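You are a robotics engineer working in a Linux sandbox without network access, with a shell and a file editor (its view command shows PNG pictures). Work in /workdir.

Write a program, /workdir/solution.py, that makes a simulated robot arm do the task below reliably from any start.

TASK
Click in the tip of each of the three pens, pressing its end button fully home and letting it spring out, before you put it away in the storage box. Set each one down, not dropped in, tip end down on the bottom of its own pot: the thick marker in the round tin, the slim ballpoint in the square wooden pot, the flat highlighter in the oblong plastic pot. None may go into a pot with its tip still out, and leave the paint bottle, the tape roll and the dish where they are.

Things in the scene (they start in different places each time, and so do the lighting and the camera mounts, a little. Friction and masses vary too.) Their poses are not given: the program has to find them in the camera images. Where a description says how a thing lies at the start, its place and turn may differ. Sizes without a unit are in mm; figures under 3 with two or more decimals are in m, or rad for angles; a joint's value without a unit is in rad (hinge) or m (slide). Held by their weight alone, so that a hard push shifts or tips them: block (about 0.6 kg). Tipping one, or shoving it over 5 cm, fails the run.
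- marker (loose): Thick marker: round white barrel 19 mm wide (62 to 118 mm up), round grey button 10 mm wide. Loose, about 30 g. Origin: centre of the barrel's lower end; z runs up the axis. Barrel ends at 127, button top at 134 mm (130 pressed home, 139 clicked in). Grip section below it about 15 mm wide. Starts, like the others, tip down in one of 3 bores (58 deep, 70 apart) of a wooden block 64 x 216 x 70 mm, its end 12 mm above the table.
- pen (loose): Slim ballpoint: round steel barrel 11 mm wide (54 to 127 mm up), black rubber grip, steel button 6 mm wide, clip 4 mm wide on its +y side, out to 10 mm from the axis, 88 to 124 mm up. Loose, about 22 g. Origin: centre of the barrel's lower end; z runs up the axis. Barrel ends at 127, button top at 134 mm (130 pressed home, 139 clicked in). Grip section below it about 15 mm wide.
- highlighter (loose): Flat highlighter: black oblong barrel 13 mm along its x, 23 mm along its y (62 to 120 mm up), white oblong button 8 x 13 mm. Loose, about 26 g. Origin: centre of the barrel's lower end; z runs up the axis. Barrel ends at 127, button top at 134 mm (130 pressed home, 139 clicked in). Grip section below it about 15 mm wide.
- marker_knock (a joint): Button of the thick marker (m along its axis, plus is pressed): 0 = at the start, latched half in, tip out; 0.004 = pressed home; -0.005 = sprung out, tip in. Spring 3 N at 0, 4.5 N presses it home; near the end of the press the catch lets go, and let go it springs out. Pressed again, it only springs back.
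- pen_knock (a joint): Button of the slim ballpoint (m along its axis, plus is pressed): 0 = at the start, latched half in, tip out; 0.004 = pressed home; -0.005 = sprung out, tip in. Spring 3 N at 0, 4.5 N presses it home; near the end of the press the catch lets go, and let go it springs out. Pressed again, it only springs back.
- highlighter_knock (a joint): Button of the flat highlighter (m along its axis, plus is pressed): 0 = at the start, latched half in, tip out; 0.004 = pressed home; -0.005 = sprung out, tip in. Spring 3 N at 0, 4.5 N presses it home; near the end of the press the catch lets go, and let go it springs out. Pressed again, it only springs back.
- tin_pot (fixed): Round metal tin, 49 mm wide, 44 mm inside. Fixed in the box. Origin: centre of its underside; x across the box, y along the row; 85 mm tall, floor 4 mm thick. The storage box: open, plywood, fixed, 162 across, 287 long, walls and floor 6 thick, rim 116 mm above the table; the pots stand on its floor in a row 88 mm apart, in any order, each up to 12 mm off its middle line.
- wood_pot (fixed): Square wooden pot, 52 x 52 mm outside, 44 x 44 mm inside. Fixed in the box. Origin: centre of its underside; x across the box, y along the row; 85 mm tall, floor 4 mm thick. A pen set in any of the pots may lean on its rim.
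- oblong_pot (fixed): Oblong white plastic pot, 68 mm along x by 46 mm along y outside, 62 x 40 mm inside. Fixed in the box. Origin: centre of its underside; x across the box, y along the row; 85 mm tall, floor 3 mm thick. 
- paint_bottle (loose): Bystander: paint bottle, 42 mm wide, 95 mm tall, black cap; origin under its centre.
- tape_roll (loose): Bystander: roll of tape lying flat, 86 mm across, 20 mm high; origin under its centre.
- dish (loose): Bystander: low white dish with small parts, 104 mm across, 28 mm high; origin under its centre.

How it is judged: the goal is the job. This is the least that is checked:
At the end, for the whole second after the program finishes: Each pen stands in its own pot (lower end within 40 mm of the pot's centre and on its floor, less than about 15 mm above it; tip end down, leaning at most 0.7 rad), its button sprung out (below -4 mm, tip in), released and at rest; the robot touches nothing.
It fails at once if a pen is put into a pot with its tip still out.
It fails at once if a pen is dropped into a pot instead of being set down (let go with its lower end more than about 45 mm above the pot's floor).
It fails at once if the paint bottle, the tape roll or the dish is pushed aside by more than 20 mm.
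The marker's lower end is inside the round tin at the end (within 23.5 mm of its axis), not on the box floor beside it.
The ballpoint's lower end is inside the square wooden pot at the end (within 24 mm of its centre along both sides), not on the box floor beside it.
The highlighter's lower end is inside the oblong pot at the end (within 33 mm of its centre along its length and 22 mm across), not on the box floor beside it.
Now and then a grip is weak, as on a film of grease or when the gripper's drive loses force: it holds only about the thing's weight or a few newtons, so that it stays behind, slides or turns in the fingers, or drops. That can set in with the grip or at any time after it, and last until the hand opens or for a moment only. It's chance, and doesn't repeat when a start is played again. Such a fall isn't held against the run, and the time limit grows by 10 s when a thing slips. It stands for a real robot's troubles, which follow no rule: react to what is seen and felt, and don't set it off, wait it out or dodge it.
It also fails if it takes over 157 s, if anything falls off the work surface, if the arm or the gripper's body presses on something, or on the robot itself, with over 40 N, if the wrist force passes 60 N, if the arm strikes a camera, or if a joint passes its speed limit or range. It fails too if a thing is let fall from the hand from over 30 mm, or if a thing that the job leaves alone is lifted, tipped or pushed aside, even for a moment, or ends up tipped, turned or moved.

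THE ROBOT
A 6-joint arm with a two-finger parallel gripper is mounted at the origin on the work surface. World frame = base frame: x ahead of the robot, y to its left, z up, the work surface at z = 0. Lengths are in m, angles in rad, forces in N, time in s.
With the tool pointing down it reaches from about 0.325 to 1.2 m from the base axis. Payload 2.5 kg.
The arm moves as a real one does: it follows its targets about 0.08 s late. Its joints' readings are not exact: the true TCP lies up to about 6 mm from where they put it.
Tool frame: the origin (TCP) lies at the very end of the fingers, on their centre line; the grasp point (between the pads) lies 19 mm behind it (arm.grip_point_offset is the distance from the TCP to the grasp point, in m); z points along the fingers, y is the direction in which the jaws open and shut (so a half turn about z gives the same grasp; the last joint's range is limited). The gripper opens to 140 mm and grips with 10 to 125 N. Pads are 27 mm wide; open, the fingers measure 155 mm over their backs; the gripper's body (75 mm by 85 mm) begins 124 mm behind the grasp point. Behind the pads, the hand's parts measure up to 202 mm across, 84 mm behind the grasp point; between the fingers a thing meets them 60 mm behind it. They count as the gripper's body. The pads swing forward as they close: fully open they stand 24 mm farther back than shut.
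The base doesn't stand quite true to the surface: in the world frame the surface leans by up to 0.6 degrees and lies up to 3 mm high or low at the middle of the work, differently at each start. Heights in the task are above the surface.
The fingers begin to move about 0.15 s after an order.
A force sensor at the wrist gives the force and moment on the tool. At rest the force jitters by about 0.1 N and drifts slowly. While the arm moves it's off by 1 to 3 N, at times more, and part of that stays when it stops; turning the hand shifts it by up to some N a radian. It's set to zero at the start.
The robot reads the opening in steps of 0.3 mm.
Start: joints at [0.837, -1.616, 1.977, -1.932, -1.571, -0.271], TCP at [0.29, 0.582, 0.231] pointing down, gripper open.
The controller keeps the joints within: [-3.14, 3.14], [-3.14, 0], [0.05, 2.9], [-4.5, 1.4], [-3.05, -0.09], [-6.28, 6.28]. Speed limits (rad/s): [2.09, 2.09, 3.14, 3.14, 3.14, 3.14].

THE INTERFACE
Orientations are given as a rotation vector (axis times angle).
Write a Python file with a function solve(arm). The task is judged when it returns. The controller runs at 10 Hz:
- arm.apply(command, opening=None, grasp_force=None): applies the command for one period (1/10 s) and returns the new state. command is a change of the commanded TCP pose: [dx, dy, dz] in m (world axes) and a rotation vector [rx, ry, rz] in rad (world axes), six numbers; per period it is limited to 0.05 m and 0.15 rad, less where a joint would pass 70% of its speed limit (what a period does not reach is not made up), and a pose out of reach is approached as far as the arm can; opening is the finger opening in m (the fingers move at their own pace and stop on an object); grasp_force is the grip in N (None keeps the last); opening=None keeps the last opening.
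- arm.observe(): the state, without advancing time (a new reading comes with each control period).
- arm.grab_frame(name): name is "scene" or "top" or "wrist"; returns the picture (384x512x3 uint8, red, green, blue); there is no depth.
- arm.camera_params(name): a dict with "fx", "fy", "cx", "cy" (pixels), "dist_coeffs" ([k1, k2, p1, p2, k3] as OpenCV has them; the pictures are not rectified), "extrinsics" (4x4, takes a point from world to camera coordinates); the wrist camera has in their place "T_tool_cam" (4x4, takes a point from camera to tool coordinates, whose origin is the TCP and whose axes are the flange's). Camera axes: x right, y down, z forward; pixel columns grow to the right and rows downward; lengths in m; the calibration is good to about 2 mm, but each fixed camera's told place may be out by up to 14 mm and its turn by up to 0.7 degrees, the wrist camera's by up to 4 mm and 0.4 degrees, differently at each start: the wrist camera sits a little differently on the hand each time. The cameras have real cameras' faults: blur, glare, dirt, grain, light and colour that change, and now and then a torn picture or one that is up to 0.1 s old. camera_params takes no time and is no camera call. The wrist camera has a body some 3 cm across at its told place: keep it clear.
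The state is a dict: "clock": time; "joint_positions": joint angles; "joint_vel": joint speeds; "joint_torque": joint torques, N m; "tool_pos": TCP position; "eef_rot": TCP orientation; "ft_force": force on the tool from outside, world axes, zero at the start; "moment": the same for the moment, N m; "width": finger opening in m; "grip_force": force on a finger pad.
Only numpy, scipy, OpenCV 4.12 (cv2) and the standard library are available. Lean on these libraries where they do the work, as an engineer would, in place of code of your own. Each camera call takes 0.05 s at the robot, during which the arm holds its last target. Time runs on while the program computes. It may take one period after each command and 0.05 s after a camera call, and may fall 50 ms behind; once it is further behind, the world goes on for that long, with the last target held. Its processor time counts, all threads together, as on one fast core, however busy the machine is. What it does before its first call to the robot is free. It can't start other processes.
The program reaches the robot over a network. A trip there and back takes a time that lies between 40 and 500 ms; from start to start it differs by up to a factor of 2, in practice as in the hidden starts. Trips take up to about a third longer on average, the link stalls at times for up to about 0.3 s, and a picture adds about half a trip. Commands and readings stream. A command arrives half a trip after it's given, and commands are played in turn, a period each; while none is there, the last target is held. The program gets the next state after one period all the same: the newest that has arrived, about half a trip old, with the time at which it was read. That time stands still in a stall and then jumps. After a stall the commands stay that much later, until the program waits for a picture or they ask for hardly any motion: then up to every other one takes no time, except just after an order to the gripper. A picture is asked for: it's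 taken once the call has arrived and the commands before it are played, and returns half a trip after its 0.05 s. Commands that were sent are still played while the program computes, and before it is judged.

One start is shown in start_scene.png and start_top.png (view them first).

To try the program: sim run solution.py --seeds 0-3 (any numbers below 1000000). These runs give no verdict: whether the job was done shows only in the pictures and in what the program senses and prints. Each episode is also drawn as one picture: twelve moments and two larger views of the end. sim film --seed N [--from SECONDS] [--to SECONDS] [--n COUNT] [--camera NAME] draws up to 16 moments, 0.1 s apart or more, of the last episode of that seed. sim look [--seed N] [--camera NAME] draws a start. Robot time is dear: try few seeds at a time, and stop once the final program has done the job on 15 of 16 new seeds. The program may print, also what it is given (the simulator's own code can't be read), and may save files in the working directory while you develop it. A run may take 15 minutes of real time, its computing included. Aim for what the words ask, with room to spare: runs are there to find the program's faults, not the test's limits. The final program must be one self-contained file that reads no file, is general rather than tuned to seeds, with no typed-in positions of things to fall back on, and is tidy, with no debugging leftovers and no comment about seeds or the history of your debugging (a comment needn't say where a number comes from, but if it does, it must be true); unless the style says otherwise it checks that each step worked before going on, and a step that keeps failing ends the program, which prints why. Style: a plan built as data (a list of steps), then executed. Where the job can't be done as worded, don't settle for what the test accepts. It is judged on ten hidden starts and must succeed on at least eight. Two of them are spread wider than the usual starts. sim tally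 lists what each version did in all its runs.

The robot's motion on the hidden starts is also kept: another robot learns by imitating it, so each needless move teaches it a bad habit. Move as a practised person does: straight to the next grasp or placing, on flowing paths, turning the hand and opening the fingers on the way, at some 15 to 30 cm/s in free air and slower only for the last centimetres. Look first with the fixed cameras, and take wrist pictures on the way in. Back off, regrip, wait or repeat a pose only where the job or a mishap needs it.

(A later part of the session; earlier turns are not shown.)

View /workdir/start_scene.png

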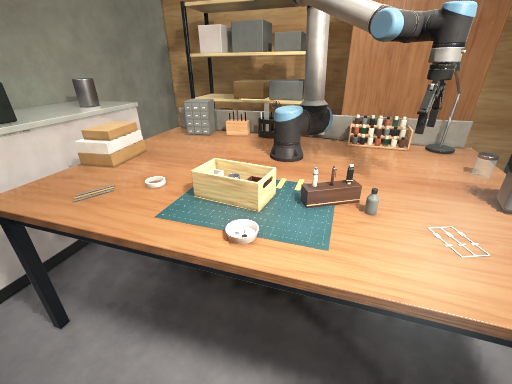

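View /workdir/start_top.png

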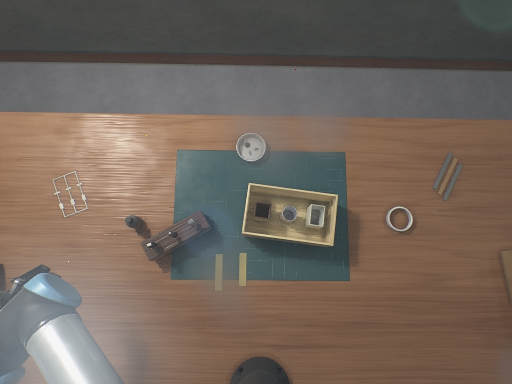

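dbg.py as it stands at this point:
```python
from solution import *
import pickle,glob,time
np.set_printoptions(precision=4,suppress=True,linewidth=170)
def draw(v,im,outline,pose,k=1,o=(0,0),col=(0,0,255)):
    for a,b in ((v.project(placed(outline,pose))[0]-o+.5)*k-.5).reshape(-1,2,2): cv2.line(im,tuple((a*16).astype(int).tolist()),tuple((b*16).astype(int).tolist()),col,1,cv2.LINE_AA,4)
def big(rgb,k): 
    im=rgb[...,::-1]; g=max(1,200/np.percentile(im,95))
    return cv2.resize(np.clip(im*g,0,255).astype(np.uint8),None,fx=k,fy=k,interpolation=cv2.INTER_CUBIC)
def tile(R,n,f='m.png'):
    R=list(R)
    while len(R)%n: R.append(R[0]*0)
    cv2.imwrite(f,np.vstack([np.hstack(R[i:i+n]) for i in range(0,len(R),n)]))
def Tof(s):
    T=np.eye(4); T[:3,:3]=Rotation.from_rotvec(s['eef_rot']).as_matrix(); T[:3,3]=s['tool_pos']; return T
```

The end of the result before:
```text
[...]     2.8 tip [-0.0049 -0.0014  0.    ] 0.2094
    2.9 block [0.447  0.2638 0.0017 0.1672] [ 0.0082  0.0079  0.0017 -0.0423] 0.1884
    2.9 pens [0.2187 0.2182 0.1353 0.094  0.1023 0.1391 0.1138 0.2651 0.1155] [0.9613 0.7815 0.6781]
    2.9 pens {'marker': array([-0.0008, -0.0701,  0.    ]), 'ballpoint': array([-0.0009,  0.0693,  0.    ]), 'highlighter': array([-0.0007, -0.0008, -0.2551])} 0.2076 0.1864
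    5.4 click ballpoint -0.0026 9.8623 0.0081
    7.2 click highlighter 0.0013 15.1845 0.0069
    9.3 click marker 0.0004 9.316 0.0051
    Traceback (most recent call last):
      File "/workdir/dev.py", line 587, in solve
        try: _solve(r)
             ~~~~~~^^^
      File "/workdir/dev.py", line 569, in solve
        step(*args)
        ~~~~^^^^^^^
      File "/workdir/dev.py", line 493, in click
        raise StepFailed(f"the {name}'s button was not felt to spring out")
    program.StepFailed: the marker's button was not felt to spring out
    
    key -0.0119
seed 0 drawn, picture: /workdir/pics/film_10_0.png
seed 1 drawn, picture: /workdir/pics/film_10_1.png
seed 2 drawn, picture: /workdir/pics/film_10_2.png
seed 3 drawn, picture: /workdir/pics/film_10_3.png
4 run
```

```bash
cd /workdir; cat > lg.py <<'E'
from dbg import *
import sys
log,pics,notes=pickle.load(open('d/run_%s.pkl'%sys.argv[1],'rb')); p=np.array([.2902,.5816,.2312])
for c,o,s in log:
    p+=c[:3]
    if float(sys.argv[2])<s['clock']<float(sys.argv[3]): print('%.2f'%s['clock'],(p*1e3).round(1),(s['tool_pos']*1e3).round(1),s['ft_force'].round(1),'w %.1f g %.1f'%(s['width']*1e3,s['grip_force']),'' if o is None else o)
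E
python3 lg.py 0.0053 5.3 9; echo; python3 lg.py 0.0013 5 9; echo;  python3 lg.py 0.0366 10 12
cat > sb.py <<'E'
from dbg import *
import sys
R=[]
for key in sys.argv[1:]:
    log,pics,notes=pickle.load(open('d/run_%s.pkl'%key,'rb'))
    b=[n for n in notes if n[2][0]=='block'][0]; tip=[n for n in notes if n[2][0]=='tip'][0][2][1]
    n,rgb,p,s=pics[b[1]]; T=Tof(s); v=View(rgb,p,T@p['T_tool_cam']); v.camera_to_world[:3,3]-=T[:3,:3]@(tip*[1,-1,1])
    im=big(rgb,3); b=measure_block(v,b[2][1]-b[2][2]); draw(v,im,ring((.064,.216),.07,.008),b,3)
    for n,q in measure_pens(v,b).items(): draw(v,im,pen_outline(PENS[n],local(v.eye,q),.134),q,3)
    R.append(im[:750,330:1280])
tile(R,2)
E
python3 sb.py 0.0053 0.0013 0.0366 -0.0119
```

View /workdir/m.png

```text
5.40 [ 468.7 -187.2  167.2] [ 464.7 -178.5  184. ] [-0.8  0.3 -0.8] w 0.0 g 0.0 
5.50 [ 469.1 -188.1  161.1] [ 467.  -183.6  176. ] [-0.9 -0.5  0.1] w 0.0 g 0.0 
5.60 [ 469.1 -188.1  158.1] [ 468.5 -186.7  168.1] [-0.6 -0.1 -0.2] w 0.0 g 0.0 
5.68 [ 469.1 -188.1  155.6] [ 468.9 -187.8  162.6] [-0.2 -0.2 -0.4] w 0.0 g 0.0 
5.79 [ 469.1 -188.1  153.1] [ 469.  -188.   158.5] [-0.4 -0.1 -0. ] w 0.0 g 0.0 
5.88 [ 469.1 -188.1  150.6] [ 469.1 -188.1  156.4] [-0.3  0.   0.1] w 0.0 g 0.0 
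5.99 [ 469.1 -188.1  149.9] [ 469.1 -188.1  153.5] [-0.3  0.5  0.1] w 0.0 g 0.0 
6.09 [ 469.1 -188.1  147.4] [ 469.1 -188.1  151.1] [-0.5  0.4 -0.8] w 0.0 g 0.0 
6.17 [ 469.1 -188.1  144.9] [ 469.  -188.   150.1] [-0.7  0.4  1.1] w 0.0 g 0.6 
6.28 [ 469.1 -188.1  144.6] [ 469.3 -188.3  148.4] [-1.   0.2  4. ] w 0.0 g 2.3 
6.39 [ 469.1 -188.1  144.6] [ 469.8 -188.7  146.5] [-0.3 -0.1 15.8] w 0.0 g 8.2 
6.48 [ 469.1 -188.1  148.6] [ 469.6 -188.6  145.5] [-1.2  0.6  7.6] w -0.0 g 4.4 
6.58 [ 469.1 -188.1  152.6] [ 469.7 -188.6  145.4] [-0.5  0.   8.4] w -0.0 g 4.3 
6.70 [ 469.1 -188.1  155.1] [ 469.3 -188.2  148.2] [-0.   0.4  3. ] w -0.0 g 1.6 
6.80 [ 469.1 -188.1  157.6] [ 469.2 -188.1  152. ] [-1.1  0.2  0. ] w -0.0 g 0.0 
6.90 [ 469.1 -188.1  160.1] [ 469.1 -188.1  154.8] [-0.9  0.2  0.6] w -0.0 g 0.0 
6.98 [ 469.1 -188.1  160.3] [ 469.1 -188.1  156.8] [-0.8  0.2 -0. ] w -0.0 g 0.0 
7.10 [ 469.1 -188.1  160.3] [ 469.1 -188.1  159.6] [-0.7  0.4  0.6] w -0.0 g 0.0 

5.01 [586.4 161.  150.5] [586.2 161.  157.3] [-1.2  0.8 -0.2] w 0.0 g 0.0 
5.12 [586.4 161.  148. ] [586.3 161.  154.4] [-0.9  1.   0.3] w 0.0 g 0.0 
5.22 [586.4 161.  147.5] [586.4 161.  152. ] [-0.9  1.2  0.2] w 0.0 g 0.0 
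5.31 [586.4 161.  145.4] [586.4 161.  149.7] [-1.2  1.   0.2] w 0.0 g 0.0 
5.42 [586.4 161.  143.2] [586.5 161.  148. ] [-1.   0.8  3.1] w 0.0 g 1.6 
5.52 [586.4 161.  143.2] [586.7 161.  147. ] [-1.2  0.8  4.5] w 0.0 g 2.0 
5.58 [586.4 161.  143.2] [586.9 161.  145.7] [-1.   0.9  8.1] w 0.0 g 4.0 
5.72 [586.4 161.  147.2] [587.5 161.  144.4] [-1.1  0.9 13.5] w 0.0 g 6.8 
5.81 [586.4 161.  151.2] [587.5 161.  144.4] [-1.2  0.9 12.8] w 0.0 g 6.3 
5.91 [586.4 161.  153.7] [586.8 161.  145.1] [-1.6  1.3  2.7] w 0.0 g 1.8 
5.99 [586.4 161.  156.2] [586.6 161.  148.1] [-1.8  0.6  3. ] w 0.0 g 1.5 
6.11 [586.4 161.  158.7] [586.7 161.  152.2] [-1.1  1.2  2.1] w 0.0 g 1.1 
6.19 [586.4 161.  160.9] [586.6 161.  154.3] [-1.3  1.1 -0.3] w 0.0 g 0.0 
6.32 [587.7 157.2 165.1] [586.4 161.  157.2] [-1.5  1.  -0.3] w 0.0 g 0.0 
6.41 [592.  145.4 169.3] [586.4 161.  159.4] [-1.2  1.   0.2] w 0.0 g 0.0 
6.52 [599.  126.2 171.6] [586.9 159.4 162.6] [-1.1  0.9 -0.3] w 0.0 g 0.0 
6.61 [605.4 108.3 168.2] [589.2 153.2 166.5] [-1.5  1.7 -0.5] w 0.0 g 0.0 
6.70 [609.   98.4 162.2] [593.9 140.6 169.9] [-2.4  0.4  0.7] w 0.0 g 0.0 
6.80 [609.8  96.2 156.3] [600.9 122.1 170.8] [-1.1  1.2 -0.1] w 0.0 g 0.0 
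6.92 [609.8  96.2 153. ] [607.2 104.4 165.9] [-1.4  0.7  0. ] w 0.0 g 0.0 
7.01 [609.8  96.2 150.5] [609.4  97.8 160.3] [-1.  -0.1  0. ] w 0.0 g 0.0 
7.12 [609.8  96.2 148. ] [609.8  96.1 154.9] [-1.5  1.1  0.1] w 0.0 g 0.0 
7.20 [609.8  96.2 145.5] [609.8  96.2 152.3] [-1.4  0.8 -0.2] w 0.0 g 0.0 
7.28 [609.8  96.2 144.5] [609.8  96.2 150.2] [-1.1  0.4 -0. ] w 0.0 g 0.0 
7.38 [609.8  96.2 143.7] [610.   96.2 147.9] [-1.2  0.5  3.5] w 0.0 g 1.6 
7.51 [609.8  96.2 143.7] [610.3  96.2 145.7] [-1.4  0.7  4.4] w -0.0 g 2.2 
7.62 [609.8  96.2 142.9] [610.2  96.2 144.5] [-1.3  1.   4.1] w -0.0 g 2.1 
7.72 [609.8  96.2 141.7] [610.3  96.2 144.2] [-0.8  0.8  6.3] w -0.0 g 3.0 
7.79 [609.8  96.2 141.4] [610.4  96.2 144.1] [-1.   0.7  8.1] w -0.0 g 3.9 
7.91 [609.8  96.2 141.3] [610.9  96.1 143.6] [-0.7  0.7 15.1] w -0.0 g 7.5 
8.02 [609.8  96.2 145.3] [611.4  96.  143.3] [-0.4  0.6 19.3] w -0.0 g 9.4 
8.10 [609.8  96.2 149.3] [611.5  96.  143.2] [-0.5  0.6 19.8] w -0.0 g 9.7 
8.22 [609.8  96.2 151.8] [610.8  96.1 144.2] [-0.8  1.1  1.9] w -0.0 g 1.2 
8.31 [609.8  96.2 154.3] [609.9  96.2 146.7] [-1.4  0.9 -0. ] w -0.0 g 0.0 
8.41 [609.8  96.2 156.8] [609.9  96.2 150.2] [-0.9  0.9  0.2] w -0.0 g 0.0 
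8.52 [609.8  96.2 157.3] [609.9  96.2 152.9] [-1.3  0.9  0.1] w -0.0 g 0.0 
8.62 [609.8  96.2 157.3] [609.8  96.2 155.4] [-1.1  1.1 -0.3] w -0.0 g 0.0 

10.09 [ 472.7 -245.4  153.5] [ 462.6 -274.   167.9] [ 0.8 -0.7  1.3] w 0.0 g 0.0 
10.19 [ 472.7 -245.4  150.2] [ 468.6 -257.3  164.5] [0.1 0.4 0.3] w 0.0 g 0.0 
10.28 [ 472.7 -245.4  149.9] [ 471.7 -248.4  159.1] [ 0.5  1.1 -0.1] w 0.0 g 0.0 
10.36 [ 472.7 -245.4  147.4] [ 472.6 -245.8  154.7] [ 0.4  0.2 -0.6] w 0.0 g 0.0 
10.48 [ 472.7 -245.4  144.9] [ 472.7 -245.2  150.3] [-0.3 -0.1 -1. ] w 0.0 g 0.0 
10.59 [ 472.7 -245.4  142.4] [ 472.8 -245.3  149.3] [ 0.  -0.3  0.3] w 0.0 g 0.0 
10.69 [ 472.7 -245.4  141.4] [ 472.8 -245.4  147.1] [0.6 0.4 0.2] w 0.0 g 0.0 
10.78 [ 472.7 -245.4  140.6] [ 472.8 -245.4  145.1] [ 0.3 -0.1  3.3] w 0.0 g 1.6 
10.88 [ 472.7 -245.4  140.6] [ 473.1 -245.7  143. ] [-0.2 -0.4  9.9] w 0.0 g 5.1 
10.99 [ 472.7 -245.4  144.6] [ 473.5 -246.1  142.3] [ 0.4 -0.6 14.2] w 0.0 g 7.1 
11.09 [ 472.7 -245.4  148.6] [ 473.4 -246.   141.5] [-0.4  0.3  6.2] w 0.0 g 3.6 
11.19 [ 472.7 -245.4  151.1] [ 473.  -245.7  142. ] [-0.  -0.2  3.2] w 0.0 g 1.8 
11.29 [ 472.7 -245.4  153.6] [ 472.9 -245.5  145.4] [-0.   0.1  3.1] w 0.0 g 1.4 
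11.38 [ 472.7 -245.4  156.1] [ 472.9 -245.5  148.6] [-0.1 -0.7  2.5] w 0.0 g 1.1 
11.49 [ 472.7 -245.4  156.4] [ 472.8 -245.4  151.6] [-0.1 -0.4 -0.3] w 0.0 g 0.0 
11.57 [ 472.7 -245.4  156.4] [ 472.8 -245.4  153.6] [ 0.1 -0.1 -0.4] w 0.0 g 0.0 
11.68 [ 472.7 -245.4  156.4] [ 472.8 -245.4  155.8] [-0.1 -0.4  0.2] w 0.0 g 0.0
```

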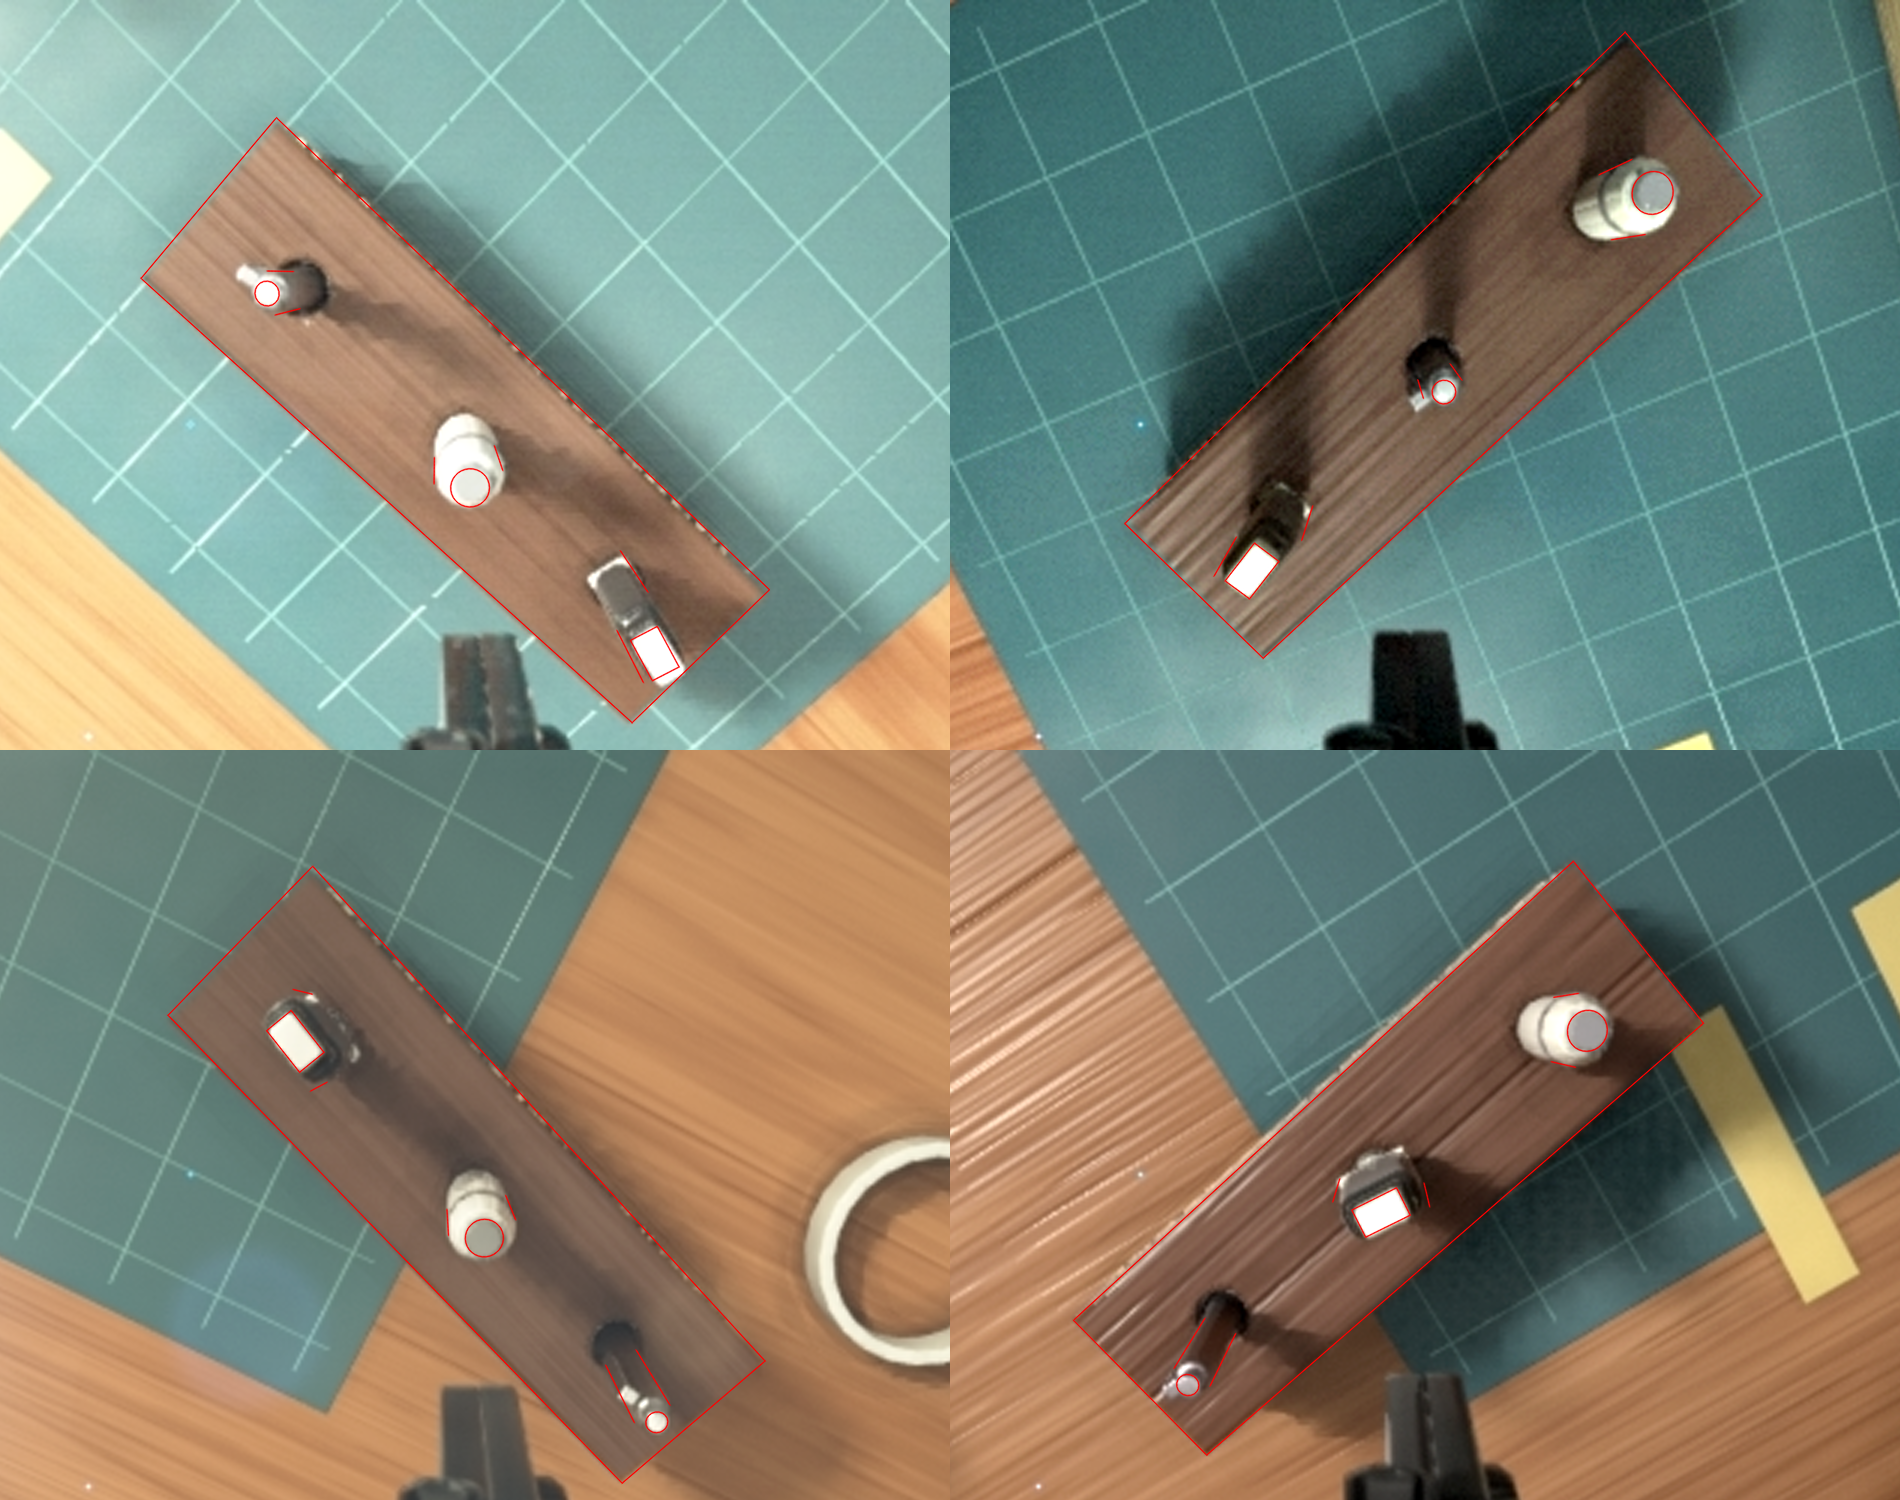

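```bash
cd /workdir; cat solution.py > probe.py; cat >> probe.py <<'E'
np.set_printoptions(precision=2,suppress=True)
def solve(arm):
    j=Job(arm); j.survey(); h=j.hand; b=j.block; h.set_fingers(0,30); out=[]
    y0=b[3]+np.pi/2
    for yaw in (y0+.8-np.pi/2, y0+.8-3*np.pi/2):
        h.move([(hand_pose(b[:3]-.035*heading(yaw)+.225*UP,yaw),FAST)],.5)
        v=h.look('wrist'); off=fingertip_offset(v,h.pose[:4]); k=measure_block(v,b); P=measure_pens(v,k)
        c=np.median([q[:3]-child(k,(0,round(local(q[:3],k)[1]/.07)*.07,.012))[:3] for q in P.values()],0)+k[:3]
        out.append((c,local(h.pose[:3]+off,h.pose[:4]),yaw))
    print('RES by flip',1e3*local((out[0][0]-out[1][0])/2,np.r_[0,0,0,out[0][2]]),'by tip',1e3*out[0][1],1e3*out[1][1])
E
sim run probe.py --seeds 1-5 | grep -E "RES|Error|fail"
```

```text
    RES by flip [-2.08  1.97 -0.06] by tip [-0.15  2.2   0.  ] [-6.61  1.96  0.  ]
    RES by flip [-3.2  -1.82  1.05] by tip [-1.23 -1.31  0.  ] [-0.81 -1.36  0.  ]
    RES by flip [ 0.12 -0.43 -0.12] by tip [ 1.36 -0.48  0.  ] [ 1.33 -0.3   0.  ]
    RES by flip [ 0.36 -0.87 -1.85] by tip [ 3.57 -0.3   0.  ] [-2.53 -0.86  0.  ]
    RES by flip [ 2.9  -1.77 -1.27] by tip [ 0.17 -2.1   0.  ] [ 0.2  -1.99  0.  ]
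```

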